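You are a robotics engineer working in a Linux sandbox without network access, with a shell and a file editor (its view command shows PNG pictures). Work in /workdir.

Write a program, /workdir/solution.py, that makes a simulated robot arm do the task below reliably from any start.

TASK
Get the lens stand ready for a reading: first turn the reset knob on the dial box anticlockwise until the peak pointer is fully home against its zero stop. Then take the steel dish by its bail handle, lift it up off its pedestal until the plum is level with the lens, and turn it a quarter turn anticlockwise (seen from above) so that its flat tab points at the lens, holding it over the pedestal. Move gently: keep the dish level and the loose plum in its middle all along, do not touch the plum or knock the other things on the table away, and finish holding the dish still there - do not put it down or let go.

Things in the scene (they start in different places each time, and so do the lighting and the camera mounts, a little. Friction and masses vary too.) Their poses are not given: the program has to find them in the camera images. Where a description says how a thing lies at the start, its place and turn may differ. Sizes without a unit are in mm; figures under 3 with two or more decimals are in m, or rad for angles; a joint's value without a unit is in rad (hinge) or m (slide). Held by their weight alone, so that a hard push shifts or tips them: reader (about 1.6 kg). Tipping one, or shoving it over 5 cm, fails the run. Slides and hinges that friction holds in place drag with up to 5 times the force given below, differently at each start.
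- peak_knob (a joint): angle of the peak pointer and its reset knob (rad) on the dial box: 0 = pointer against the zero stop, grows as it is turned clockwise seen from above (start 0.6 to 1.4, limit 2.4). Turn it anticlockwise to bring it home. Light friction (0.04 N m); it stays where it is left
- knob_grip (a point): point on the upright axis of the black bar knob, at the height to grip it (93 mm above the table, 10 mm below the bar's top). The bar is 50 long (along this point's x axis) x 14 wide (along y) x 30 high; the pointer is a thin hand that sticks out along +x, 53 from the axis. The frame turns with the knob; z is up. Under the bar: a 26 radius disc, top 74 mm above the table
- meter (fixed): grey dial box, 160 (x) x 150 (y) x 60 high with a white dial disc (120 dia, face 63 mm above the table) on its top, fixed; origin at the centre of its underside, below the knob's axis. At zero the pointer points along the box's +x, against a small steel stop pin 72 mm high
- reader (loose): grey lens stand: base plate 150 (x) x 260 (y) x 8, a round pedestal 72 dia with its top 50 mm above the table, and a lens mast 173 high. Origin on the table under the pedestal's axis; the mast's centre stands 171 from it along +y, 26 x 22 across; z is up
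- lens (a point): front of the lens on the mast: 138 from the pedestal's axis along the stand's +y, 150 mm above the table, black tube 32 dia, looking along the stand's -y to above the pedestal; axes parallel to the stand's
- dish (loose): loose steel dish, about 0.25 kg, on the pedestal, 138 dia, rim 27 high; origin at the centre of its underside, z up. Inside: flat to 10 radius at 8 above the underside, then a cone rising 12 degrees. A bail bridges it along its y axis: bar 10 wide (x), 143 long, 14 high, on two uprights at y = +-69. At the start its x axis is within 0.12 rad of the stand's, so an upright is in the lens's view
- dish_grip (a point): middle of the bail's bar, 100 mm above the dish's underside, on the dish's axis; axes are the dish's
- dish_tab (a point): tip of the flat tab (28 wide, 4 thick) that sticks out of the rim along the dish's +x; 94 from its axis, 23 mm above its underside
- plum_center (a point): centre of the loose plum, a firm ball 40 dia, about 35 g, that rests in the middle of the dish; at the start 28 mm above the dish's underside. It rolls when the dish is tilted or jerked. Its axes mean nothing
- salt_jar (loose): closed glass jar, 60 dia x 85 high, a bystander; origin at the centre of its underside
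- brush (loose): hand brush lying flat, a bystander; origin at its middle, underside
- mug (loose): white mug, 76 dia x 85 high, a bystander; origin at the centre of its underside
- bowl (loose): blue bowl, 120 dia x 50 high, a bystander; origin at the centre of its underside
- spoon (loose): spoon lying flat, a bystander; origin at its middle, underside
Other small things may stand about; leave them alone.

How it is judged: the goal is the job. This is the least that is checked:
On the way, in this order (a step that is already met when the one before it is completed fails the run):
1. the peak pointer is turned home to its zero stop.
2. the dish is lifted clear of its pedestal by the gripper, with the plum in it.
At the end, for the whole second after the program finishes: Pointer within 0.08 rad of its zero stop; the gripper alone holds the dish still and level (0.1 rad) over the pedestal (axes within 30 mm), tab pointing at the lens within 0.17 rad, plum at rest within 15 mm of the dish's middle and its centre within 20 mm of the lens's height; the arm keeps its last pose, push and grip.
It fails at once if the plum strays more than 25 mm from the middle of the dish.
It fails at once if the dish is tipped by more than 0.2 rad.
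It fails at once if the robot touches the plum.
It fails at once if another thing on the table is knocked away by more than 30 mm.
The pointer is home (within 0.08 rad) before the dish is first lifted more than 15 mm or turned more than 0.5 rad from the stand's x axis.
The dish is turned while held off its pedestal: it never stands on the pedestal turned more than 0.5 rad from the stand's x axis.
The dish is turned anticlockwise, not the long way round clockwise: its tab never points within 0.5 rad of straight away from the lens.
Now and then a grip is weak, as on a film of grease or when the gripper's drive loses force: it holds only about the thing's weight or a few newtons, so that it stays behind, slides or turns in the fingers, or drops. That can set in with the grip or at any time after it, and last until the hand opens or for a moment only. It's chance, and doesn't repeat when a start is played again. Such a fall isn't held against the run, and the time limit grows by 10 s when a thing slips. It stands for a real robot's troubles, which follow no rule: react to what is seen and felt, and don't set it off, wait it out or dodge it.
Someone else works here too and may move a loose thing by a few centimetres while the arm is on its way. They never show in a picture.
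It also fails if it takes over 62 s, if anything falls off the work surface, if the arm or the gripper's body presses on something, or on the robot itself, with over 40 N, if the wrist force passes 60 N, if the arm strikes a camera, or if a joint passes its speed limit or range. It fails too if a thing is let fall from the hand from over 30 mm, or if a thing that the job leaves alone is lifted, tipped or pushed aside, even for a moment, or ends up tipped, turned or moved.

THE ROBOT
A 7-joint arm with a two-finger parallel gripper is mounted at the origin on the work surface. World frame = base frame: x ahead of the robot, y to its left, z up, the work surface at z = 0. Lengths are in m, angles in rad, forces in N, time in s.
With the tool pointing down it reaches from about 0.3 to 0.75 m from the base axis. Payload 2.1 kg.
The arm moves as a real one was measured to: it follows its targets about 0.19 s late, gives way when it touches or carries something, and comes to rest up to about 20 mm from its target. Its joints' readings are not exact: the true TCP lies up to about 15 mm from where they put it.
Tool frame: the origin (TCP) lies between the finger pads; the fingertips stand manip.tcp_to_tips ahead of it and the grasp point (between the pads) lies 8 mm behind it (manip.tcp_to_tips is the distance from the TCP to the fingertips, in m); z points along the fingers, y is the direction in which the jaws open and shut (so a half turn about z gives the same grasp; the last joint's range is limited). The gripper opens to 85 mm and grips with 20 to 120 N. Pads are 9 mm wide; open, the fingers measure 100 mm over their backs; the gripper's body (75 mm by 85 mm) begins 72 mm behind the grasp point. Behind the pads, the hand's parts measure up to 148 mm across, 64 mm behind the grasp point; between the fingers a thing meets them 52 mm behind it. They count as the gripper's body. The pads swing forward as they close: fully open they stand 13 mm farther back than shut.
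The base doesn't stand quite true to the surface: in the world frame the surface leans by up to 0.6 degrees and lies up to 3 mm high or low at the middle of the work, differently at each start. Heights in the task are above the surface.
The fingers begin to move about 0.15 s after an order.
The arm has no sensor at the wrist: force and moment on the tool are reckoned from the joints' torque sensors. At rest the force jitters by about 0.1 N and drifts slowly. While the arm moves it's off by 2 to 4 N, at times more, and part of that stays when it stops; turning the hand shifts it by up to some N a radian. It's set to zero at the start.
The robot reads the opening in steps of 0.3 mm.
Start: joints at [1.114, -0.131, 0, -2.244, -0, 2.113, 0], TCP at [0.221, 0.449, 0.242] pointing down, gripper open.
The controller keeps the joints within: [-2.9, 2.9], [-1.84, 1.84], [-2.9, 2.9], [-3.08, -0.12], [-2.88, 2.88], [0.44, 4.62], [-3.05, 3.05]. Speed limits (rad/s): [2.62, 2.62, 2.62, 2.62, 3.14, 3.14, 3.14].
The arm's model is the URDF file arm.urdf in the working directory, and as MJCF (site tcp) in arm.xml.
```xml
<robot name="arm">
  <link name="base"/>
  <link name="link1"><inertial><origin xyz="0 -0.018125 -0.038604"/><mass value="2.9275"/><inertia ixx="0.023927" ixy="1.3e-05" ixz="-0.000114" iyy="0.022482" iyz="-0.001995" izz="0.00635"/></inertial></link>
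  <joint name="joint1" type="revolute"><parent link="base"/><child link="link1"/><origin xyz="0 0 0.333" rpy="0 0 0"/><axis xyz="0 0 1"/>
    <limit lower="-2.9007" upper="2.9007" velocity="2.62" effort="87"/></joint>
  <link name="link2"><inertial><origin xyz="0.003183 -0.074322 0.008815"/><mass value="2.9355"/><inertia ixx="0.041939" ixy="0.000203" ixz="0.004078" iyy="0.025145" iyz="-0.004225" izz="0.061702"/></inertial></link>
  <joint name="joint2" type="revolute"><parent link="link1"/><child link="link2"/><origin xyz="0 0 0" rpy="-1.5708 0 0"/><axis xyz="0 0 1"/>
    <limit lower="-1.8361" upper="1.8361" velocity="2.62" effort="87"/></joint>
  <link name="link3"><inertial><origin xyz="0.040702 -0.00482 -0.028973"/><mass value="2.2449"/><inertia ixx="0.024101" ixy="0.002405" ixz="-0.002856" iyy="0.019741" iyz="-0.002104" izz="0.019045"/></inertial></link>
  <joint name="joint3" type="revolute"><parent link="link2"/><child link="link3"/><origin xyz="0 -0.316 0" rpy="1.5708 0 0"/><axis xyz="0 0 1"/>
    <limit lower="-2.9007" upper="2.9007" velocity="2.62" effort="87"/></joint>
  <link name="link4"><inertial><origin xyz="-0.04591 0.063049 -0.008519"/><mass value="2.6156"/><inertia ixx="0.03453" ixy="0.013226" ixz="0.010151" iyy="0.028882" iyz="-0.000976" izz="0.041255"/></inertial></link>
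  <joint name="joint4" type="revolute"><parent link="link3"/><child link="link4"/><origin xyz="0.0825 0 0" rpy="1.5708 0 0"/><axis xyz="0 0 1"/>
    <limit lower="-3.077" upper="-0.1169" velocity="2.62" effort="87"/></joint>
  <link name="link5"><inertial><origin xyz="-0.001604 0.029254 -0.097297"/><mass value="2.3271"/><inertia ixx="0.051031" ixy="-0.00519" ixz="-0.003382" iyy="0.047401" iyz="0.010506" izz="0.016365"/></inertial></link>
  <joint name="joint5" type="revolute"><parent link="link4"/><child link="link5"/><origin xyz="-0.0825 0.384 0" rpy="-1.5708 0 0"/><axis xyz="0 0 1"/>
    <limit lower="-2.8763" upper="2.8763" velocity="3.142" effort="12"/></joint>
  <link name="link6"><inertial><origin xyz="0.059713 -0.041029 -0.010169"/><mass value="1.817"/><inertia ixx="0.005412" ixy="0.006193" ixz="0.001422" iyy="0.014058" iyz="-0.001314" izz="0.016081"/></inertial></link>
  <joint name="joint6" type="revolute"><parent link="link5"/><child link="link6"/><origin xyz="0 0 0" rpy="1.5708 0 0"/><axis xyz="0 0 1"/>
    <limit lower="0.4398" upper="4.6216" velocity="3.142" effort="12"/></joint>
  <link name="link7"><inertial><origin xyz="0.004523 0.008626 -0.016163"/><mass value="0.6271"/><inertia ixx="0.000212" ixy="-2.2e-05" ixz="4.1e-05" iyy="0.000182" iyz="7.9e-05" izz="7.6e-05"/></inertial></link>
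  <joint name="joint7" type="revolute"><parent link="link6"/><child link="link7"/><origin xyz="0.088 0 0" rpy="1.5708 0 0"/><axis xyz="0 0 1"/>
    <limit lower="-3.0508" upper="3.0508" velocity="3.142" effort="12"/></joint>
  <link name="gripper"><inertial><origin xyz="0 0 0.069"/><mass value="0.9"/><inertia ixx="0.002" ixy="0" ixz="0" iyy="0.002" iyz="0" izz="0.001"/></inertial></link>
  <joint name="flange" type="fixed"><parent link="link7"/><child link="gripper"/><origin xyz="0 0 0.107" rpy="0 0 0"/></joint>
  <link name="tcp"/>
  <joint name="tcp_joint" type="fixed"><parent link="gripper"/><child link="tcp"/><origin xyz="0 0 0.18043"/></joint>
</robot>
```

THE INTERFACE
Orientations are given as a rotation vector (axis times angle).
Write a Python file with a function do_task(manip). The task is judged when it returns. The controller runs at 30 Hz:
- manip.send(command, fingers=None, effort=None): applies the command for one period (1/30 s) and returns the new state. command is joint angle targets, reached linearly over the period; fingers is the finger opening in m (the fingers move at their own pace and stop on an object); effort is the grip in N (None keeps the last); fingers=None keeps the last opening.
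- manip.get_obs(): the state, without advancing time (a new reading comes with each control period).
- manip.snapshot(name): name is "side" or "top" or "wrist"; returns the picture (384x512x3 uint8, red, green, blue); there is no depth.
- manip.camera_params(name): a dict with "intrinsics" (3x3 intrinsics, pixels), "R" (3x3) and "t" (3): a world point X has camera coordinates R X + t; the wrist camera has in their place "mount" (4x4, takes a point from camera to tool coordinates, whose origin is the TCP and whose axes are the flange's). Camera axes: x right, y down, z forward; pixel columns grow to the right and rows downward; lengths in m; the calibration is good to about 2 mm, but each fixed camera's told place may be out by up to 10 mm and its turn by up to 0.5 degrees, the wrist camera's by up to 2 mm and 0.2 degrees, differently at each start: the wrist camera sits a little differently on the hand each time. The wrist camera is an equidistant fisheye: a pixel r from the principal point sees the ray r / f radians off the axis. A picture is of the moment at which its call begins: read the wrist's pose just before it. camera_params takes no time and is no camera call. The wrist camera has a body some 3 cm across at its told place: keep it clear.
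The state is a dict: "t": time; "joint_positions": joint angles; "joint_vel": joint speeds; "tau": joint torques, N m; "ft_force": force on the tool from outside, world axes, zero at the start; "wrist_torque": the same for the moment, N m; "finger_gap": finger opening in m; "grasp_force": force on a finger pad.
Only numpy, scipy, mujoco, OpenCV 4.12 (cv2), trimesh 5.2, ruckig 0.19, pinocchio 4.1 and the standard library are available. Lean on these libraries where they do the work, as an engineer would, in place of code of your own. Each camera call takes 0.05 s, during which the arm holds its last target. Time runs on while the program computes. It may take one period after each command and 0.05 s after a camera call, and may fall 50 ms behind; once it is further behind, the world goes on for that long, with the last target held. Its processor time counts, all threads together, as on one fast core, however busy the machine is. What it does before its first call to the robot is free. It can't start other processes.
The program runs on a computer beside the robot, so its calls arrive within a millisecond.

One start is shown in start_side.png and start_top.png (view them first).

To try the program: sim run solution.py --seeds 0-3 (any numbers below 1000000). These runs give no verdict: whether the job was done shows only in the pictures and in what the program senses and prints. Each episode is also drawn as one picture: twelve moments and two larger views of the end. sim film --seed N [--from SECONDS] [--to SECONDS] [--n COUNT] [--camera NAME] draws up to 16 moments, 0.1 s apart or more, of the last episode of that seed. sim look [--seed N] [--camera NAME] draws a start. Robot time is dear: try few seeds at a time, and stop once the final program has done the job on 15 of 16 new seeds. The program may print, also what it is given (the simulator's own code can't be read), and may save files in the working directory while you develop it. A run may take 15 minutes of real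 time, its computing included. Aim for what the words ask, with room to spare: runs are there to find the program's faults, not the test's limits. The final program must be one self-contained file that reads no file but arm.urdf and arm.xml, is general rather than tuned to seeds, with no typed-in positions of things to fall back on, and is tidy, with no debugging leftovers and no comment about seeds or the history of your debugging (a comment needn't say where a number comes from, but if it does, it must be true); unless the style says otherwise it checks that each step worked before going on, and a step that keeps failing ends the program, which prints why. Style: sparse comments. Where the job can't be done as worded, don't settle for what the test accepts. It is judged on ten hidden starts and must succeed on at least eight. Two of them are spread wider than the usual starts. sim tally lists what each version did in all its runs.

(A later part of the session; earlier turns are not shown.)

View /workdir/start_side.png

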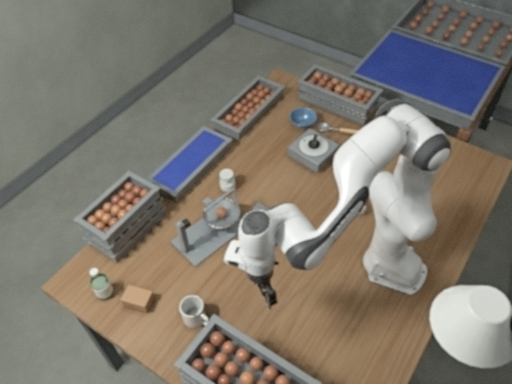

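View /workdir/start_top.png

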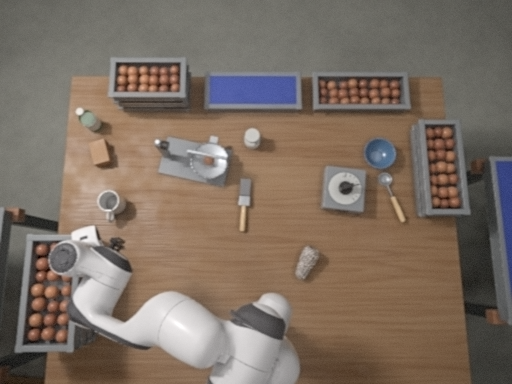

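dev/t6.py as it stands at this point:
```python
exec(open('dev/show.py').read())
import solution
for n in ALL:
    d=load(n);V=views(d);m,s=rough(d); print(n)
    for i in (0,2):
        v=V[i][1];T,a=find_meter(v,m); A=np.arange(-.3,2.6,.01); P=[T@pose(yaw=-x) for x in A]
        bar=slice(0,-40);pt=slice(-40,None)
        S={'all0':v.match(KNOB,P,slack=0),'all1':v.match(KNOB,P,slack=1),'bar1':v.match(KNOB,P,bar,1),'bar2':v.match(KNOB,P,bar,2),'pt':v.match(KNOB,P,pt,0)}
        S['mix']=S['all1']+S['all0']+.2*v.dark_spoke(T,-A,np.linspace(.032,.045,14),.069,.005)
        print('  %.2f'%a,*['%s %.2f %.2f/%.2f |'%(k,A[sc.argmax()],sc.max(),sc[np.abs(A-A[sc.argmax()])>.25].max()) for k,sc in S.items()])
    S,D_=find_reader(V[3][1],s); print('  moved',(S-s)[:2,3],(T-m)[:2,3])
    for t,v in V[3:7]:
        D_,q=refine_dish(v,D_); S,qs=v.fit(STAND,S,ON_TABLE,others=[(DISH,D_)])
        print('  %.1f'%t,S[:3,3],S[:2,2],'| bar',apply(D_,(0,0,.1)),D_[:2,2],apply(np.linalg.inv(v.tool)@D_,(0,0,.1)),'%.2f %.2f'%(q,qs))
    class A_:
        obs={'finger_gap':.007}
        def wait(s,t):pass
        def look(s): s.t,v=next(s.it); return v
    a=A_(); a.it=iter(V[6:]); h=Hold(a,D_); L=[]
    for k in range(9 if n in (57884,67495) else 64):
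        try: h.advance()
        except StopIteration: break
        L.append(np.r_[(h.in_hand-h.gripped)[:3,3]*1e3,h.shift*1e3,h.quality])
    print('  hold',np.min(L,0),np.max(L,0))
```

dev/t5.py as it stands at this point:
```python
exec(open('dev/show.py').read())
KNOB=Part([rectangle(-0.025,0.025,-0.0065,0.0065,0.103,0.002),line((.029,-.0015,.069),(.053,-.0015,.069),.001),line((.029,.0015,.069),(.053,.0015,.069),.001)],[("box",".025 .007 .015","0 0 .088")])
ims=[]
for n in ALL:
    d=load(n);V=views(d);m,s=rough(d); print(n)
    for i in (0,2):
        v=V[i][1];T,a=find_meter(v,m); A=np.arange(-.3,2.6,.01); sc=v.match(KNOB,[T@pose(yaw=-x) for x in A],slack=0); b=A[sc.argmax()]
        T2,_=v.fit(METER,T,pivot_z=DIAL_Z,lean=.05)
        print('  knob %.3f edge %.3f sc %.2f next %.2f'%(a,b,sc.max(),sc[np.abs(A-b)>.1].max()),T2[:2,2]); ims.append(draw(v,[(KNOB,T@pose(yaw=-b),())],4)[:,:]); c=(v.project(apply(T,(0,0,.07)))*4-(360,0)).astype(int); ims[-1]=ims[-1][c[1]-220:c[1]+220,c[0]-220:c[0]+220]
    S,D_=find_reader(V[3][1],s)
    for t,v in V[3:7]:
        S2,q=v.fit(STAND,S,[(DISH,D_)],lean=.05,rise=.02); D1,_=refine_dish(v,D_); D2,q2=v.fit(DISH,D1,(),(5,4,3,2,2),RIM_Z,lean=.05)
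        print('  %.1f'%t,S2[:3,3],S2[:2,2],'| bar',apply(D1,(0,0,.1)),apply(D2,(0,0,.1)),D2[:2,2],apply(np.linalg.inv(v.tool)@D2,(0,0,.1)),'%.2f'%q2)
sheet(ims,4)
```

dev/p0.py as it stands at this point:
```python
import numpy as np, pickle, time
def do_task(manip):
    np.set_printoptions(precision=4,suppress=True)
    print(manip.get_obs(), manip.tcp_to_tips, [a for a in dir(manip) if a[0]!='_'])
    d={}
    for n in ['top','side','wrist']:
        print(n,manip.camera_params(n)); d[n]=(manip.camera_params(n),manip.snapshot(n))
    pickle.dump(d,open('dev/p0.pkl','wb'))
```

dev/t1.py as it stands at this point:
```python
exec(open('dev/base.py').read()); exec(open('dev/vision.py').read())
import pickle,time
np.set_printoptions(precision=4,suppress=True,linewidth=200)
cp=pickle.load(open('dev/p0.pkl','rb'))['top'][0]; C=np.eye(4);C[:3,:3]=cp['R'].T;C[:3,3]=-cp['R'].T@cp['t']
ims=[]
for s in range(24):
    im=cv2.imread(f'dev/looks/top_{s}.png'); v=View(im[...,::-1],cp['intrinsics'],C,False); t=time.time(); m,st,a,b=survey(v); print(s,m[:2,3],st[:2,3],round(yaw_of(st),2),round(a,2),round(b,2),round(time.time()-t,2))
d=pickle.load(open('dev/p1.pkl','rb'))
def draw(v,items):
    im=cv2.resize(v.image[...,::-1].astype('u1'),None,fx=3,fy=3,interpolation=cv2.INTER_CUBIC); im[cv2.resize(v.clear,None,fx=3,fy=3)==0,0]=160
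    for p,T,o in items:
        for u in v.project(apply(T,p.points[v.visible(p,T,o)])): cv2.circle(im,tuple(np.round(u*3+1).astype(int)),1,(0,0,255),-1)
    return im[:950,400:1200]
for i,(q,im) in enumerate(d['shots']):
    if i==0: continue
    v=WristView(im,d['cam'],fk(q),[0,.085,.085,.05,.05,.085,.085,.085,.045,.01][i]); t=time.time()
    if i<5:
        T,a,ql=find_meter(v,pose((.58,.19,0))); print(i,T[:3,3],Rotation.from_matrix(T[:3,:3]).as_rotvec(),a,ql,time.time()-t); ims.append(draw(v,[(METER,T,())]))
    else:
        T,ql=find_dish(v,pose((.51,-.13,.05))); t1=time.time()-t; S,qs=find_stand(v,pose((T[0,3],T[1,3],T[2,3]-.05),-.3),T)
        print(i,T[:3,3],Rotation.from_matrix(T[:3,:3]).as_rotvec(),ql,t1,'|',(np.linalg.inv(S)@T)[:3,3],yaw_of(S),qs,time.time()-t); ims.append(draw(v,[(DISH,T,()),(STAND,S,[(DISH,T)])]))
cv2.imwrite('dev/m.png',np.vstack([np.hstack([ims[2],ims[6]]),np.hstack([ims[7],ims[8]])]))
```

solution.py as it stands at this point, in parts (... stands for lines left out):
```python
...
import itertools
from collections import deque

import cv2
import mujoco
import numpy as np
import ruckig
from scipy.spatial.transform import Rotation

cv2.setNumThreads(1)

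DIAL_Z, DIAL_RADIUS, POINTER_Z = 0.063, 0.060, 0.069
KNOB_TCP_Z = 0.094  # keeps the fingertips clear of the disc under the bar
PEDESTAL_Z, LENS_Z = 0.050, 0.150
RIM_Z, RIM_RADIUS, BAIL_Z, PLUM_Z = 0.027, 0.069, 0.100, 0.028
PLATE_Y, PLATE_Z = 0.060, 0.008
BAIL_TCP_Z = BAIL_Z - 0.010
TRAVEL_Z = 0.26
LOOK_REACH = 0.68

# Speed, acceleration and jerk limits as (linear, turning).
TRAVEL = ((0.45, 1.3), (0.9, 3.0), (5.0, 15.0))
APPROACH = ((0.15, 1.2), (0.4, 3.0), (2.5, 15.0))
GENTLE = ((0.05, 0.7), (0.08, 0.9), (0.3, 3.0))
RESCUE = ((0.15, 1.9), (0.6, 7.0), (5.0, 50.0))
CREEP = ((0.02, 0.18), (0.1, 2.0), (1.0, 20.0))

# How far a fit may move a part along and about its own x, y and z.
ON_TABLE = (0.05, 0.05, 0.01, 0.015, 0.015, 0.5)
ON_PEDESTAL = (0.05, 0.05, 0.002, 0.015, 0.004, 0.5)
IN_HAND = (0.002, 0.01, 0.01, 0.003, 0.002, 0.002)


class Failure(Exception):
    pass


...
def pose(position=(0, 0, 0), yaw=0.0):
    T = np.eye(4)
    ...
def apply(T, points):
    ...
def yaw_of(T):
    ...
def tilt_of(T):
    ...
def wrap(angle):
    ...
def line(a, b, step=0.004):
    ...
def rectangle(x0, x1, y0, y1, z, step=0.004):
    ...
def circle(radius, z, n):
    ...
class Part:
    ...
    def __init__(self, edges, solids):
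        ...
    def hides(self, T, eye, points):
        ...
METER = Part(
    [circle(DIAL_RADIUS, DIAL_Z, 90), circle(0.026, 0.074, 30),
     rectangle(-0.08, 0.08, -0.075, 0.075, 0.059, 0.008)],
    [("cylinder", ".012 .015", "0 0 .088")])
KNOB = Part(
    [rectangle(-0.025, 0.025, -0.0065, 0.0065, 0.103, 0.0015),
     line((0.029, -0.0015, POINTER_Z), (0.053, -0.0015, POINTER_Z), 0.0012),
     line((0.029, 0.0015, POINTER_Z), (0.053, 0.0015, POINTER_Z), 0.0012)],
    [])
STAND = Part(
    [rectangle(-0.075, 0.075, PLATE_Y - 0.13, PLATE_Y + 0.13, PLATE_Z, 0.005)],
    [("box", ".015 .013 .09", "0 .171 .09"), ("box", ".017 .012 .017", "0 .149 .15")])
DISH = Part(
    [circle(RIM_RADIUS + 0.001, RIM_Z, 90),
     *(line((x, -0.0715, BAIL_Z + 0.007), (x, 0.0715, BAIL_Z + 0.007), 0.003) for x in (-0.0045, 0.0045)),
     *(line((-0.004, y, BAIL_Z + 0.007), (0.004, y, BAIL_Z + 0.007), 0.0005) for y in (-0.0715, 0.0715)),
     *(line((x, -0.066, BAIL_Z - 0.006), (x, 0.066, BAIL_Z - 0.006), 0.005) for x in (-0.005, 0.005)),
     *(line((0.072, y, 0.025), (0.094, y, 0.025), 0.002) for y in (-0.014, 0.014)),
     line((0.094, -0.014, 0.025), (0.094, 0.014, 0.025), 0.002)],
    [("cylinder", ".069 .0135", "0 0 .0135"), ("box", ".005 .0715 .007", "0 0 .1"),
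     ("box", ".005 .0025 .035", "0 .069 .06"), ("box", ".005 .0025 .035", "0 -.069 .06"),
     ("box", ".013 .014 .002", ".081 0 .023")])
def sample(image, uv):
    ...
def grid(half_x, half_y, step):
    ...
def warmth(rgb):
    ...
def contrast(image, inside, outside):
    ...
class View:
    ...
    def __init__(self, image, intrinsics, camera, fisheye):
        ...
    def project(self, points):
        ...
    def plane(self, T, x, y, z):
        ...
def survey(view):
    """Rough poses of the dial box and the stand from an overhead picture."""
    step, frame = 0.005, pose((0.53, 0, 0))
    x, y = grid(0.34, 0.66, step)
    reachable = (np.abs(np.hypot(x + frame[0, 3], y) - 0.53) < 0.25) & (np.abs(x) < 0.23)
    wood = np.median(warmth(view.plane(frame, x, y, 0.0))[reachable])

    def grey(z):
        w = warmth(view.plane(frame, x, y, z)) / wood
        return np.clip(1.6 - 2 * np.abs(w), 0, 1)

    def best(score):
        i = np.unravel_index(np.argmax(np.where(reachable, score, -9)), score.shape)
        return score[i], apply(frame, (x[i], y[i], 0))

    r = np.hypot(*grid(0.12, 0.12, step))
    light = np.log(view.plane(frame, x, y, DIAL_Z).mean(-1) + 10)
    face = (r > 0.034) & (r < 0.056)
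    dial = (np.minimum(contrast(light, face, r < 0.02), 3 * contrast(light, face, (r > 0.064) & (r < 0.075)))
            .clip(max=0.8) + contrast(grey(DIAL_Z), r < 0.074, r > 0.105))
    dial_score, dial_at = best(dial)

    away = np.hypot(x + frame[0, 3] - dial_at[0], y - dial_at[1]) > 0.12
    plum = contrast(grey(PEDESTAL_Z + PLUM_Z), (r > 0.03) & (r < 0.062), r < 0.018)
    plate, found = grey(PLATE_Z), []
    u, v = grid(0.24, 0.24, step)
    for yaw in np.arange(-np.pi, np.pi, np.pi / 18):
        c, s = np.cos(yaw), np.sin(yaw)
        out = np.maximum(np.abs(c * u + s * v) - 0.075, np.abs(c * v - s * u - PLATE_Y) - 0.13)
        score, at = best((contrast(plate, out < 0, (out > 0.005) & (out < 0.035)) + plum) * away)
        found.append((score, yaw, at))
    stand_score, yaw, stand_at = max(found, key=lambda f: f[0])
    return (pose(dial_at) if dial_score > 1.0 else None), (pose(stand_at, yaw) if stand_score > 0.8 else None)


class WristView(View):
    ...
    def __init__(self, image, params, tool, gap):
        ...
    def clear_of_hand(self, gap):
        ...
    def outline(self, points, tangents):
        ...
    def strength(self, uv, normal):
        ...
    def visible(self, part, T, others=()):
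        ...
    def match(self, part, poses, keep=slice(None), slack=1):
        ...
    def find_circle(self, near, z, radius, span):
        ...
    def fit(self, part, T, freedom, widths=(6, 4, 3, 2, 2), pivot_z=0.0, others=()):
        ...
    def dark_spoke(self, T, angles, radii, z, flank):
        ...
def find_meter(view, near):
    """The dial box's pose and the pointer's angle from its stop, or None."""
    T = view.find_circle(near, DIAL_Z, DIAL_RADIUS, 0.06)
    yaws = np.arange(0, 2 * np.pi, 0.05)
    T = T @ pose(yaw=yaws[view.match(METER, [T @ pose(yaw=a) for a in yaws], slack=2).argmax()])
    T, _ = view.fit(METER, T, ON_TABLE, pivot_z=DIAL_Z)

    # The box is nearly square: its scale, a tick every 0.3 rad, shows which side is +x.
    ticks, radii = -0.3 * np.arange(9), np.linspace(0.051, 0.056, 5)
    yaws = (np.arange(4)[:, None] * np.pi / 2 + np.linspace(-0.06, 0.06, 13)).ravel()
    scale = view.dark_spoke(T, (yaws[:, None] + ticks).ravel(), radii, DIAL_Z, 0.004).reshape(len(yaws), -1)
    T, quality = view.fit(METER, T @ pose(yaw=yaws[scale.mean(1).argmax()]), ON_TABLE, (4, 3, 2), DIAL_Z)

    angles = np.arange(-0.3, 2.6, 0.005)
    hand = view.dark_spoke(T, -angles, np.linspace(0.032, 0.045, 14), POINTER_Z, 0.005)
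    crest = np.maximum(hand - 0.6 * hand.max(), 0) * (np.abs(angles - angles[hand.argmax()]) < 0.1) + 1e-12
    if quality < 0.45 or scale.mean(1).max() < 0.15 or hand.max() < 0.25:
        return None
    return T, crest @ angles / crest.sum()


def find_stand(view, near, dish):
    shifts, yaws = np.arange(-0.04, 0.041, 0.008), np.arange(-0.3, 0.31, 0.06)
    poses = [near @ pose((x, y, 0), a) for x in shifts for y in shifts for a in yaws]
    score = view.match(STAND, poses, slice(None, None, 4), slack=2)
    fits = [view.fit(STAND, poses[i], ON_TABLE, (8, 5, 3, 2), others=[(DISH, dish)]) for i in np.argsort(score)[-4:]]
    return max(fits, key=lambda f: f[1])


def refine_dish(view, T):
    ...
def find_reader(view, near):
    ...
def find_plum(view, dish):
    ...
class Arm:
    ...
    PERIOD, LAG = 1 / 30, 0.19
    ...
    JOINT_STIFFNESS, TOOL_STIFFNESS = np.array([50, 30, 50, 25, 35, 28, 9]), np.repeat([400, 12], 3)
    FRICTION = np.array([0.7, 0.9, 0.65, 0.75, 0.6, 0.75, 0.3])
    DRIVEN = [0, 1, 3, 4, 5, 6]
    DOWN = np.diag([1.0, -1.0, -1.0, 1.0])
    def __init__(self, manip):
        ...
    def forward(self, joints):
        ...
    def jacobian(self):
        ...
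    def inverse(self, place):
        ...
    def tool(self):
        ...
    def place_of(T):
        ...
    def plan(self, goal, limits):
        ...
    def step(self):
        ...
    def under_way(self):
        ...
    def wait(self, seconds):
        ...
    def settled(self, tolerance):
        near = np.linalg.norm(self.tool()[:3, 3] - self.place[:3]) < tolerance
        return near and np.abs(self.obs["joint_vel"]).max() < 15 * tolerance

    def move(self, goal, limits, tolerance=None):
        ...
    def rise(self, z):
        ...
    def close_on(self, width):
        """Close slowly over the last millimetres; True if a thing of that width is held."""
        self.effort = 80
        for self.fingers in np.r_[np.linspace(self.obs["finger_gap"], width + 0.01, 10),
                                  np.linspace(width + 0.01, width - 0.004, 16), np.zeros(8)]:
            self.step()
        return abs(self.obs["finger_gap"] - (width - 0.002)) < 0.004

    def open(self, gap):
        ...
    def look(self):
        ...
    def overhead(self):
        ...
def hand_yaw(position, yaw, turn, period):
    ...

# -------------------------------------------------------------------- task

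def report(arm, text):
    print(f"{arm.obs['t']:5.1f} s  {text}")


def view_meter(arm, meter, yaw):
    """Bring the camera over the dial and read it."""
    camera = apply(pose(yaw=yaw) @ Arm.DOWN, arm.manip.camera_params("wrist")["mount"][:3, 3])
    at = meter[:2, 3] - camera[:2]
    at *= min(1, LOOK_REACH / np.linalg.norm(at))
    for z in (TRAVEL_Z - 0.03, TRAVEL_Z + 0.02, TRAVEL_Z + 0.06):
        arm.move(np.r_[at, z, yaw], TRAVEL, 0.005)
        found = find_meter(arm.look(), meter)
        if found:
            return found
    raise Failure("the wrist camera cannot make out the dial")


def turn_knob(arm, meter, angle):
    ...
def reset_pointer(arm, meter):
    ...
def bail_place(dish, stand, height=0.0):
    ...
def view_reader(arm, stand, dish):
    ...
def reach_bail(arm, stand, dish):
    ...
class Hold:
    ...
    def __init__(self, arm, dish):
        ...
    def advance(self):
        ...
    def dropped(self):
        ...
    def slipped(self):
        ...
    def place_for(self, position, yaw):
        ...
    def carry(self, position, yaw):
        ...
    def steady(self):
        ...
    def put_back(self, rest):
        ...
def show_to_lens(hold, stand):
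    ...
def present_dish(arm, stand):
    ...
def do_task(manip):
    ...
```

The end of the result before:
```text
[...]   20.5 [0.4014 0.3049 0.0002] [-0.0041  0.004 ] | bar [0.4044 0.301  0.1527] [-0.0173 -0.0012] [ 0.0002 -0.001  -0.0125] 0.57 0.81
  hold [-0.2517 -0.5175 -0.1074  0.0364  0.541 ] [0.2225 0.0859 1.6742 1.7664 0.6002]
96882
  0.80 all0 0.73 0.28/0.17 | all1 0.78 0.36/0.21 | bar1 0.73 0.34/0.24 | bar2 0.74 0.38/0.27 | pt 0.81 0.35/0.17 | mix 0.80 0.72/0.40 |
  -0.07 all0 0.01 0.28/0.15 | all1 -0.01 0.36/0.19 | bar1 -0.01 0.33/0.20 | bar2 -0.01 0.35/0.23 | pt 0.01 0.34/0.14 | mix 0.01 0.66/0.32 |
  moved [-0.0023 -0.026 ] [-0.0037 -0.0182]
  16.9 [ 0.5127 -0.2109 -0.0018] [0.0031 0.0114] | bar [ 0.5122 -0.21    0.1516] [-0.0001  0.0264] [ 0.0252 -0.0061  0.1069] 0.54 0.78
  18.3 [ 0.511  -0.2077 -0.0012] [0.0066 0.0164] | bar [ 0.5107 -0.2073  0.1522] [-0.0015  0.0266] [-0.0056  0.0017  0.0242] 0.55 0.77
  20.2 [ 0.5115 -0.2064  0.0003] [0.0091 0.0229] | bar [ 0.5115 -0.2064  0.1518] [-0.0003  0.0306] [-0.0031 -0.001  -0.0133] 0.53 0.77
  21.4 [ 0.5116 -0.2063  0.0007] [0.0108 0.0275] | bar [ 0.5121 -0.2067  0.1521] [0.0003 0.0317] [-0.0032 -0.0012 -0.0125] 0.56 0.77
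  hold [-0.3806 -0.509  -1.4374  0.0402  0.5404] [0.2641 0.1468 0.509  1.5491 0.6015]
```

```bash
cd /workdir; python - <<'E'
s=open('solution.py').read()
a=s.index("    angles = np.arange(-0.3, 2.6, 0.005)"); b=s.index("def find_stand")
s=s[:a]+'''    # Glare can turn the black pointer white, so its edges and the bar's count for most.
    angles = np.arange(-0.2, 2.5, 0.01)
    poses = [T @ pose(yaw=-a) for a in angles]
    score = (view.match(KNOB, poses, slack=0) + view.match(KNOB, poses, slack=1)
             + 0.2 * view.dark_spoke(T, -angles, np.linspace(0.032, 0.045, 14), POINTER_Z, 0.005))
    knob, _ = view.fit(KNOB, poses[score.argmax()], ON_SPINDLE, (3, 2, 2))
    if quality < 0.45 or scale.mean(1).max() < 0.12 or score.max() < 0.45:
        return None
    return T, wrap(yaw_of(T) - yaw_of(knob))


'''+s[b:]
s=s.replace("IN_HAND = (0.002, 0.01, 0.01, 0.003, 0.002, 0.002)","ON_SPINDLE = (0.001, 0.001, 0.0001, 0.0001, 0.0001, 0.2)\nIN_HAND = (0.002, 0.01, 0.01, 0.015, 0.002, 0.002)")
s=s.replace("LOOK_REACH = 0.68\n","LOOK_REACH = 0.68\nGRIP_FORCE = 80\n").replace("self.effort = 80","self.effort = GRIP_FORCE")
s=s.replace('''        near = np.linalg.norm(self.tool()[:3, 3] - self.place[:3]) < tolerance
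''','''        near = np.linalg.norm((self.tool()[:3, 3] - self.place[:3]) * (1, 1, 0.3)) < tolerance
''')
a=s.index("def view_meter"); 
s=s[:a]+'''def find_roughly(arm):
    for _ in range(2):
        meter, stand = survey(arm.overhead())
        if meter is not None and stand is not None:
            return meter, stand
        aside = np.copysign(0.35, arm.place[1])
        arm.rise(TRAVEL_Z + 0.06)
        arm.move(np.r_[apply(pose(yaw=aside), arm.place[:3]), arm.place[3] + aside], TRAVEL, 0.01)
    raise Failure("the overhead camera does not show both the dial box and the stand")


def view_meter(arm, meter, yaw):
    """Bring the camera over the dial and read it, from other spots if need be."""
    camera = apply(pose(yaw=yaw) @ Arm.DOWN, arm.manip.camera_params("wrist")["mount"][:3, 3])
    for share, z in ((1, TRAVEL_Z - 0.03), (0, TRAVEL_Z), (0.5, TRAVEL_Z + 0.06)):
        at = meter[:2, 3] - share * camera[:2]
        arm.move(np.r_[at * min(1, LOOK_REACH / np.linalg.norm(at)), z, yaw], TRAVEL, 0.01)
        found = find_meter(arm.look(), meter)
        if found:
            return found
    raise Failure("the wrist camera cannot make out the dial")


def turn_knob(arm, meter, angle):
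    """Grip the knob and turn it anticlockwise; True if the stop was felt."""
    yaw = hand_yaw(meter[:3, 3], yaw_of(meter) - angle, angle, np.pi)
    arm.fingers = 0.05
    arm.move(np.r_[apply(meter, (0, 0, 0.2)), yaw], TRAVEL)
    arm.move(np.r_[apply(meter, (0, 0, KNOB_TCP_Z + 0.04)), yaw], APPROACH, 0.004)
    closer, quality = arm.look().fit(METER, meter, ON_TABLE, pivot_z=DIAL_Z)
    grip = apply(closer if quality > 0.45 else meter, (0, 0, KNOB_TCP_Z))
    arm.move(np.r_[grip, yaw], APPROACH, 0.0015)

    felt = False
    if arm.close_on(0.014):
        arm.move(np.r_[grip, yaw + max(0, angle - 0.08)], APPROACH)
        arm.plan(np.r_[grip, yaw + angle + 0.25], CREEP)
        free = arm.obs["wrist_torque"][2]
        while arm.under_way and not felt:
            arm.step()
            felt = free - arm.obs["wrist_torque"][2] > 0.35
        arm.move(arm.place - (0, 0, 0, 0.03), APPROACH)
    else:
        report(arm, "the fingers missed the knob")
    arm.open(0.05)
    arm.rise(0.2)
    return felt


def reset_pointer(arm, meter):
    meter, angle = view_meter(arm, meter, np.arctan2(meter[1, 3], meter[0, 3]) - 0.5)
    report(arm, f"pointer at {angle:.3f} rad")
    for _ in range(3):
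        felt = turn_knob(arm, meter, angle)
        meter, angle = view_meter(arm, meter, arm.place[3])
        report(arm, f"pointer at {angle:.3f} rad, stop {'felt' if felt else 'not felt'}")
        if angle < (0.06 if felt else 0.025):
            return
    raise Failure("the pointer will not go home")


def bail_place(dish, stand, height=0.0):
    """The hand's place on the bail, with the camera over the dish's +y side."""
    to_go = np.pi / 2 - wrap(yaw_of(dish) - yaw_of(stand))
    yaw = hand_yaw(dish[:3, 3], yaw_of(dish) - np.pi / 2, to_go, 2 * np.pi)
    return np.r_[apply(dish, (0, 0, BAIL_TCP_Z + height)), yaw]


def view_reader(arm, stand, dish):
    """Find the stand and the dish from above, from other spots if need be."""
    arm.fingers = 0.07
    arm.rise(0.2)
    over = bail_place(dish, stand)
    for z, turn in ((TRAVEL_Z, 0), (TRAVEL_Z + 0.03, 0.5), (TRAVEL_Z + 0.07, 1.0)):
        arm.move(np.r_[over[:2], z, over[3] + turn], TRAVEL, 0.01)
        found = find_reader(arm.look(), stand)
        if found:
            return found
    raise Failure("the wrist camera cannot make out the dish on its stand")


def reach_bail(arm, stand, dish):
    """Come down in stages, looking again at each, until the open fingers straddle the bail."""
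    tolerance = 0.0015
    for _ in range(8):
        before = bail_place(dish, stand)
        high = arm.place[2] > before[2] + 0.06
        arm.move(bail_place(dish, stand, 0.04 * high), APPROACH, 0.004 if high else 0.0012)
        view = arm.look()
        closer, quality = refine_dish(view, dish)
        place = bail_place(closer, stand)
        if quality < 0.38 or np.abs(place - before)[:3].max() > 0.008:
            report(arm, "the dish is not where it was seen")
            stand, dish = view_reader(arm, stand, dish)
            continue
        dish = closer
        if not high:
            miss = apply(np.linalg.inv(view.tool), place[:3])
            if np.linalg.norm(miss * (0.6, 1, 0.25)) < tolerance:
                return stand, dish
            tolerance += 0.0007
    raise Failure("the fingers cannot be brought round the bail")


class Hold:
    """Carries the gripped dish and follows it with the wrist camera."""

    def __init__(self, arm, dish):
        self.arm = arm
        self.view = arm.look()
        self.dish, self.quality = refine_dish(self.view, dish)
        self.in_hand = self.gripped = np.linalg.inv(self.view.tool) @ self.dish
        self.shift, self.doubts = 0.0, 0

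    def advance(self):
        self.arm.wait(0.1)
        self.view = view = self.arm.look()
        guess = self.gripped.copy()
        guess[:3, 3] = self.in_hand[:3, 3]
        fits = []
        for fall in (0, 0.007, 0.014, 0.021):
            fits.append(view.fit(DISH, view.tool @ guess @ pose((0, 0, -fall)), IN_HAND, (5, 3, 2), RIM_Z))
            if fits[0][1] > 0.85 * self.quality:
                break
        self.dish, self.quality = max(fits, key=lambda f: f[1])
        self.in_hand = np.linalg.inv(view.tool) @ self.dish
        self.shift = np.linalg.norm(self.in_hand[:3, 3] - self.gripped[:3, 3])
        self.doubts = self.doubts + 1 if self.shift > 0.005 or self.quality < 0.3 else 0

    @property
    def dropped(self):
        return self.arm.obs["finger_gap"] < 0.004

    @property
    def slipping(self):
        weak = self.arm.obs["grasp_force"] < GRIP_FORCE / 2
        return self.dropped or weak or self.doubts >= 2 or self.shift > 0.008

    def place_for(self, position, yaw):
        """The hand's place that puts the dish at that position and yaw."""
        turn = wrap(yaw - yaw_of(self.dish))
        offset = apply(pose(yaw=turn), self.view.tool[:3, 3] - self.dish[:3, 3])
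        hand = yaw_of(self.view.tool) + turn
        return np.r_[position + offset, self.arm.place[3] + wrap(hand - self.arm.place[3])]

    def carry(self, position, yaw):
        self.arm.correcting = True
        self.arm.plan(self.place_for(position, yaw), GENTLE)
        while self.arm.under_way and not self.slipping:
            self.advance()
        return not self.slipping

    def steady(self):
        """Hold still until the plum rests; returns its place, or None if the dish slips."""
        places = deque(maxlen=7)
        for i in range(40):
            self.arm.correcting = i < 4
            self.advance()
            if self.slipping:
                return None
            plum = find_plum(self.view, self.dish)
            if plum is None:
                raise Failure("the plum is not in the dish")
            places.append(plum)
            if i > 8 and not self.doubts and np.ptp(places, axis=0).max() < 0.0015:
                return plum
        raise Failure("the plum does not come to rest")

    def put_back(self, rest):
        """Turn the dish back while lowering it on to its pedestal, and let go there."""
        for _ in range(3):
            if self.dropped:
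                break
            self.arm.move(self.place_for(rest[:3, 3] - (0, 0, 0.002), yaw_of(rest)), RESCUE)
            self.arm.wait(0.2)
            self.advance()
            if self.dish[2, 3] < rest[2, 3] + 0.003:
                break
        dropped = self.dropped
        self.arm.move(self.arm.place, RESCUE)
        self.arm.open(0.07)
        return not dropped


def show_to_lens(hold, stand):
    """Lift the dish, turn it and check the result; False if it slips."""
    goal = (0, 0, LENS_Z - PLUM_Z)
    if not hold.carry(apply(stand, goal), yaw_of(hold.dish)):
        return False
    for _ in range(3):
        plum = hold.steady() if hold.carry(apply(stand, goal), yaw_of(stand) + np.pi / 2) else None
        if plum is None:
            return False
        seen, quality = find_stand(hold.view, stand, hold.dish)
        stand = seen if quality > 0.5 else stand
        held = np.linalg.inv(stand) @ hold.dish
        off, aim = held[:3, 3] - goal, wrap(yaw_of(held) - np.pi / 2)
        report(hold.arm, f"dish off by {np.round(off * 1000, 1)} mm, tab by {aim:.3f} rad, "
                         f"tilt {tilt_of(held):.3f} rad, plum {np.hypot(*plum) * 1000:.1f} mm from the middle")
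        if np.hypot(*plum) > 0.015 or tilt_of(held) > 0.09:
            raise Failure("the dish is not level with the plum in its middle")
        if np.hypot(*off[:2]) < 0.012 and abs(off[2]) < 0.008 and abs(aim) < 0.06:
            return True
    raise Failure("the dish cannot be brought in line with the lens")


def present_dish(arm, stand):
    stand, dish = view_reader(arm, stand, stand @ pose((0, 0, PEDESTAL_Z)))
    for _ in range(4):
        stand, dish = reach_bail(arm, stand, dish)
        if not arm.close_on(0.010):
            report(arm, "the fingers missed the bail")
            arm.open(0.07)
            stand, dish = view_reader(arm, stand, dish)
            continue
        hold = Hold(arm, dish)
        if show_to_lens(hold, stand):
            return
        report(arm, f"the grip is failing: dish moved {hold.shift * 1000:.1f} mm, {arm.obs['grasp_force']:.0f} N")
        if not hold.put_back(dish):
            report(arm, "the dish fell")
            stand, dish = view_reader(arm, stand, pose(dish[:3, 3], yaw_of(hold.dish)))
    raise Failure("the dish cannot be held")


def do_task(manip):
    arm = Arm(manip)
    try:
        meter, stand = find_roughly(arm)
        reset_pointer(arm, meter)
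        present_dish(arm, stand)
        report(arm, "done")
    except Failure as reason:
        report(arm, f"stopped: {reason}")
'''
s=s.replace("        self.effort = GRIP_FORCE\n","        self.effort, self.correcting = GRIP_FORCE, False\n")
open('solution.py','w').write(s)
E
sed -i "s/^        S={.*//; s/^        S\['mix.*//; s/^        print('  %.2f'%a.*/        print('  %.3f'%a)/; s/range(9 if/range(8 if n==67495 else 9 if/; s/h.quality\])/h.quality,*find_plum(h.view,h.dish)*1e3])/; s/np.max(L,0))/np.max(L,0),np.ptp(L[-7:],axis=0)[-2:], min(l[2]['grasp_force'] for l in d['log'] if V[6][0]-.06<l[2]['t']<a.t))/" dev/t6.py; python dev/t6.py | grep -v bar
for s in $(seq 24 119); do p=$(sim look --seed $s --camera top | awk '{print $2}'); mv $p dev/looks/top_$s.png; done
```

```bash
cd /workdir; cat > dev/t7.py <<'E'
exec(open('dev/show.py').read())
src=open('solution.py').read().replace("    return (pose(dial_at) if","    SC.append((dial_score,stand_score))\n    return (pose(dial_at) if"); SC=[]; exec(src)
cp=pickle.load(open('dev/p0.pkl','rb'))['top'][0]; C=np.eye(4);C[:3,:3]=cp['R'].T;C[:3,3]=-cp['R'].T@cp['t']
ims=[];R=[]
for s in range(120):
    im=cv2.imread(f'dev/looks/top_{s}.png'); v=View(im[...,::-1],cp['intrinsics'],C,False); m,st=survey(v); R.append(np.r_[m[:2,3],st[:2,3],yaw_of(st)])
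    cv2.circle(im,tuple(v.project(apply(m,(0,0,.063))).astype(int)),4,(0,0,255),-1); cv2.line(im,*[tuple(v.project(apply(st,p)).astype(int)) for p in ((0,0,.077),(0,.171,0))],(0,255,0),2)
    cv2.putText(im,'%d %.2f %.2f'%(s,*SC[-1]),(50,60),0,.6,(0,255,255),2); ims.append(im[40:330,40:480])
SC=np.array(SC);print(np.min(R,0),np.max(R,0),np.sort(SC,0)[:6].T)
sheet([ims[i] for i in list(np.argsort(SC[:,0])[:6])+list(np.argsort(SC[:,1])[:10])],4)
E
python dev/t7.py
```

View /workdir/dev/m.png

```text
57884
  1.046
  -0.010
  moved [-0.0047 -0.0161] [ 0.0018 -0.0117]
  hold [ 0.1803 -0.287   0.5709  0.6042  0.5917  0.      0.    ] [0.3884 0.0355 1.062  1.141  0.6005 1.     0.4615] [1.     0.4615] 78.41117300901942
41349
  0.927
  0.009
  moved [ 0.0246 -0.0245] [ 0.0126 -0.0315]
  hold [ 0.3017 -0.7759  0.8156  0.9056  0.4816 -8.3182 -1.5   ] [ 0.8712 -0.2529  2.5814  2.7137  0.5824  2.5     3.8495] [0.0916 0.0337] 79.12015115206486
67495
  1.146
  0.011
  moved [-0.0102 -0.0179] [ 0.0003 -0.0073]
  hold [ 0.738  -0.4433  0.189   0.8609  0.5419  1.5     0.5   ] [ 2.9612 -0.3075  1.5894  3.3777  0.5551  4.      3.95  ] [2.5    3.0684] 50.7889418762511
47006
  1.132
  0.028
  moved [0.0186 0.0027] [-0.0027 -0.0066]
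  hold [-0.5001 -0.2651 -0.6021  0.2343  0.5325  3.     -7.    ] [1.2899 0.704  1.0706 1.4199 0.621  7.5    1.5   ] [0. 0.] 79.14240774157406
63521
  0.709
  0.010
  moved [ 0.0056 -0.0116] [-0.0102 -0.0188]
  hold [-0.3345 -0.5505 -0.0636  0.1009  0.5409  4.5     1.2297] [0.4237 0.0821 1.8858 2.0097 0.5972 5.5    2.5   ] [0.5    0.1351] 79.43208222141948
96882
  0.824
  0.028
  moved [-0.0023 -0.026 ] [-0.0037 -0.0182]
  hold [-0.6374 -0.5174 -1.5539  0.0453  0.5395 -6.7551  1.5   ] [0.4213 0.0808 0.8355 1.6918 0.6016 3.     4.1856] [0.0361 0.0783] 78.08321334653556
```

```text
[ 0.385  -0.36    0.38   -0.37   -0.5236] [0.69   0.41   0.63   0.375  0.3491] [[1.3807 1.4181 1.4253 1.5213 1.5258 1.5462]
 [1.1947 1.401  1.4111 1.4138 1.4373 1.4596]]
```

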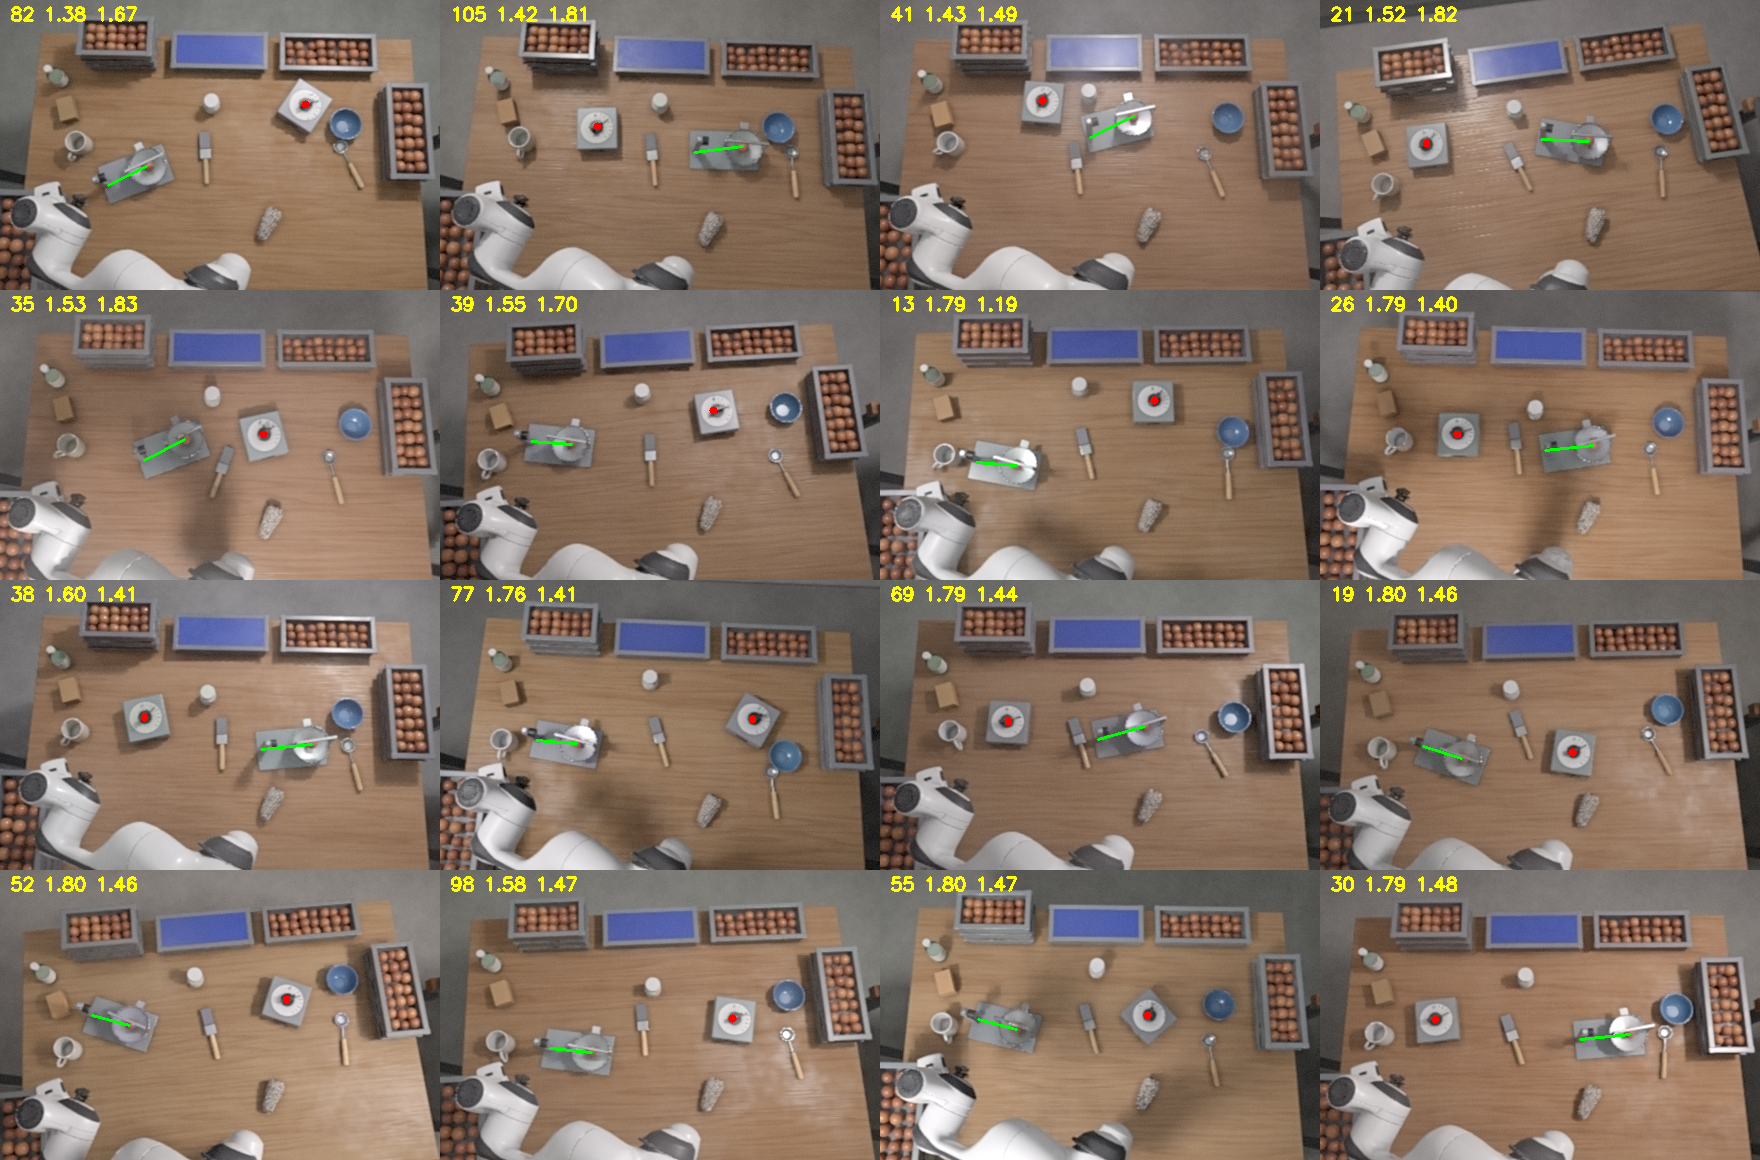

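```bash
cd /workdir; cat > dev/t8.py <<'E'
exec(open('dev/show.py').read())
src=open('solution.py').read().replace("    return (pose(dial_at) if","    SC.append((dial_score,best(dial*away)[0],stand_score,max(f[0] for f in found if abs(wrap(f[1]-yaw))>.6 or np.linalg.norm(f[2]-stand_at)>.06)))\n    return (pose(dial_at) if"); SC=[]; exec(src)
cp=pickle.load(open('dev/p0.pkl','rb'))['top'][0]; C=np.eye(4);C[:3,:3]=cp['R'].T;C[:3,3]=-cp['R'].T@cp['t']
for s in range(120):
    survey(View(cv2.imread(f'dev/looks/top_{s}.png')[...,::-1],cp['intrinsics'],C,False))
SC=np.array(SC)
for k in (0,2):
    m=SC[:,k]-SC[:,k+1]; i=np.argsort(m)[:6]; print(i,m[i],SC[:,k].min(),SC[:,k+1].max())
E
python dev/t8.py
python - <<'E'
s=open('solution.py').read()
a=s.index("    dial = (np.minimum"); b=s.index("    dial_score, dial_at")
s=s[:a]+'''    knob_contrast = contrast(light, face, r < 0.02).clip(max=0.4)
    box_contrast = contrast(light, face, (r > 0.064) & (r < 0.075)).clip(max=0.15)
    box = grey(DIAL_Z)
    dial = (1.5 * knob_contrast + 2 * box_contrast + contrast(box, r < 0.074, r > 0.105)
            + contrast(box, r < 0.02, face).clip(max=0))
'''+s[b:]
s=s.replace("    knob, _ = view.fit(KNOB, poses[score.argmax()], ON_SPINDLE, (3, 2, 2))\n","")
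s=s.replace("return T, wrap(yaw_of(T) - yaw_of(knob))","return T, angles[gaussian_filter1d(score, 1.5).argmax()]")
s=s.replace("ON_SPINDLE = (0.001, 0.001, 0.0001, 0.0001, 0.0001, 0.2)\n","").replace("from scipy.spatial","from scipy.ndimage import gaussian_filter1d\nfrom scipy.spatial").replace("pointer at {angle:.3f}","pointer at {angle:.2f}")
open('solution.py','w').write(s)
E
python dev/t8.py; python dev/t6.py | grep -v "bar\|hold\|moved" | xargs
```

```text
[82 41 39 22 98 80] [0.2407 0.3629 0.3898 0.4208 0.4337 0.4486] 1.3806517 1.276537
[13 69 41 62 18 76] [0.2707 0.2792 0.2849 0.3163 0.3228 0.3269] 1.1946746 1.4443138
[ 43  65  45  80 102  17] [0.3706 0.3929 0.4015 0.4428 0.5069 0.5191] 1.6267169 1.4905277
[13 69 41 62 18 76] [0.2707 0.2792 0.2849 0.3163 0.3228 0.3269] 1.1946746 1.4443138
57884 1.040 0.010 41349 0.910 0.000 67495 1.160 0.010 47006 1.120 0.010 63521 0.700 0.000 96882 0.800 0.010
```

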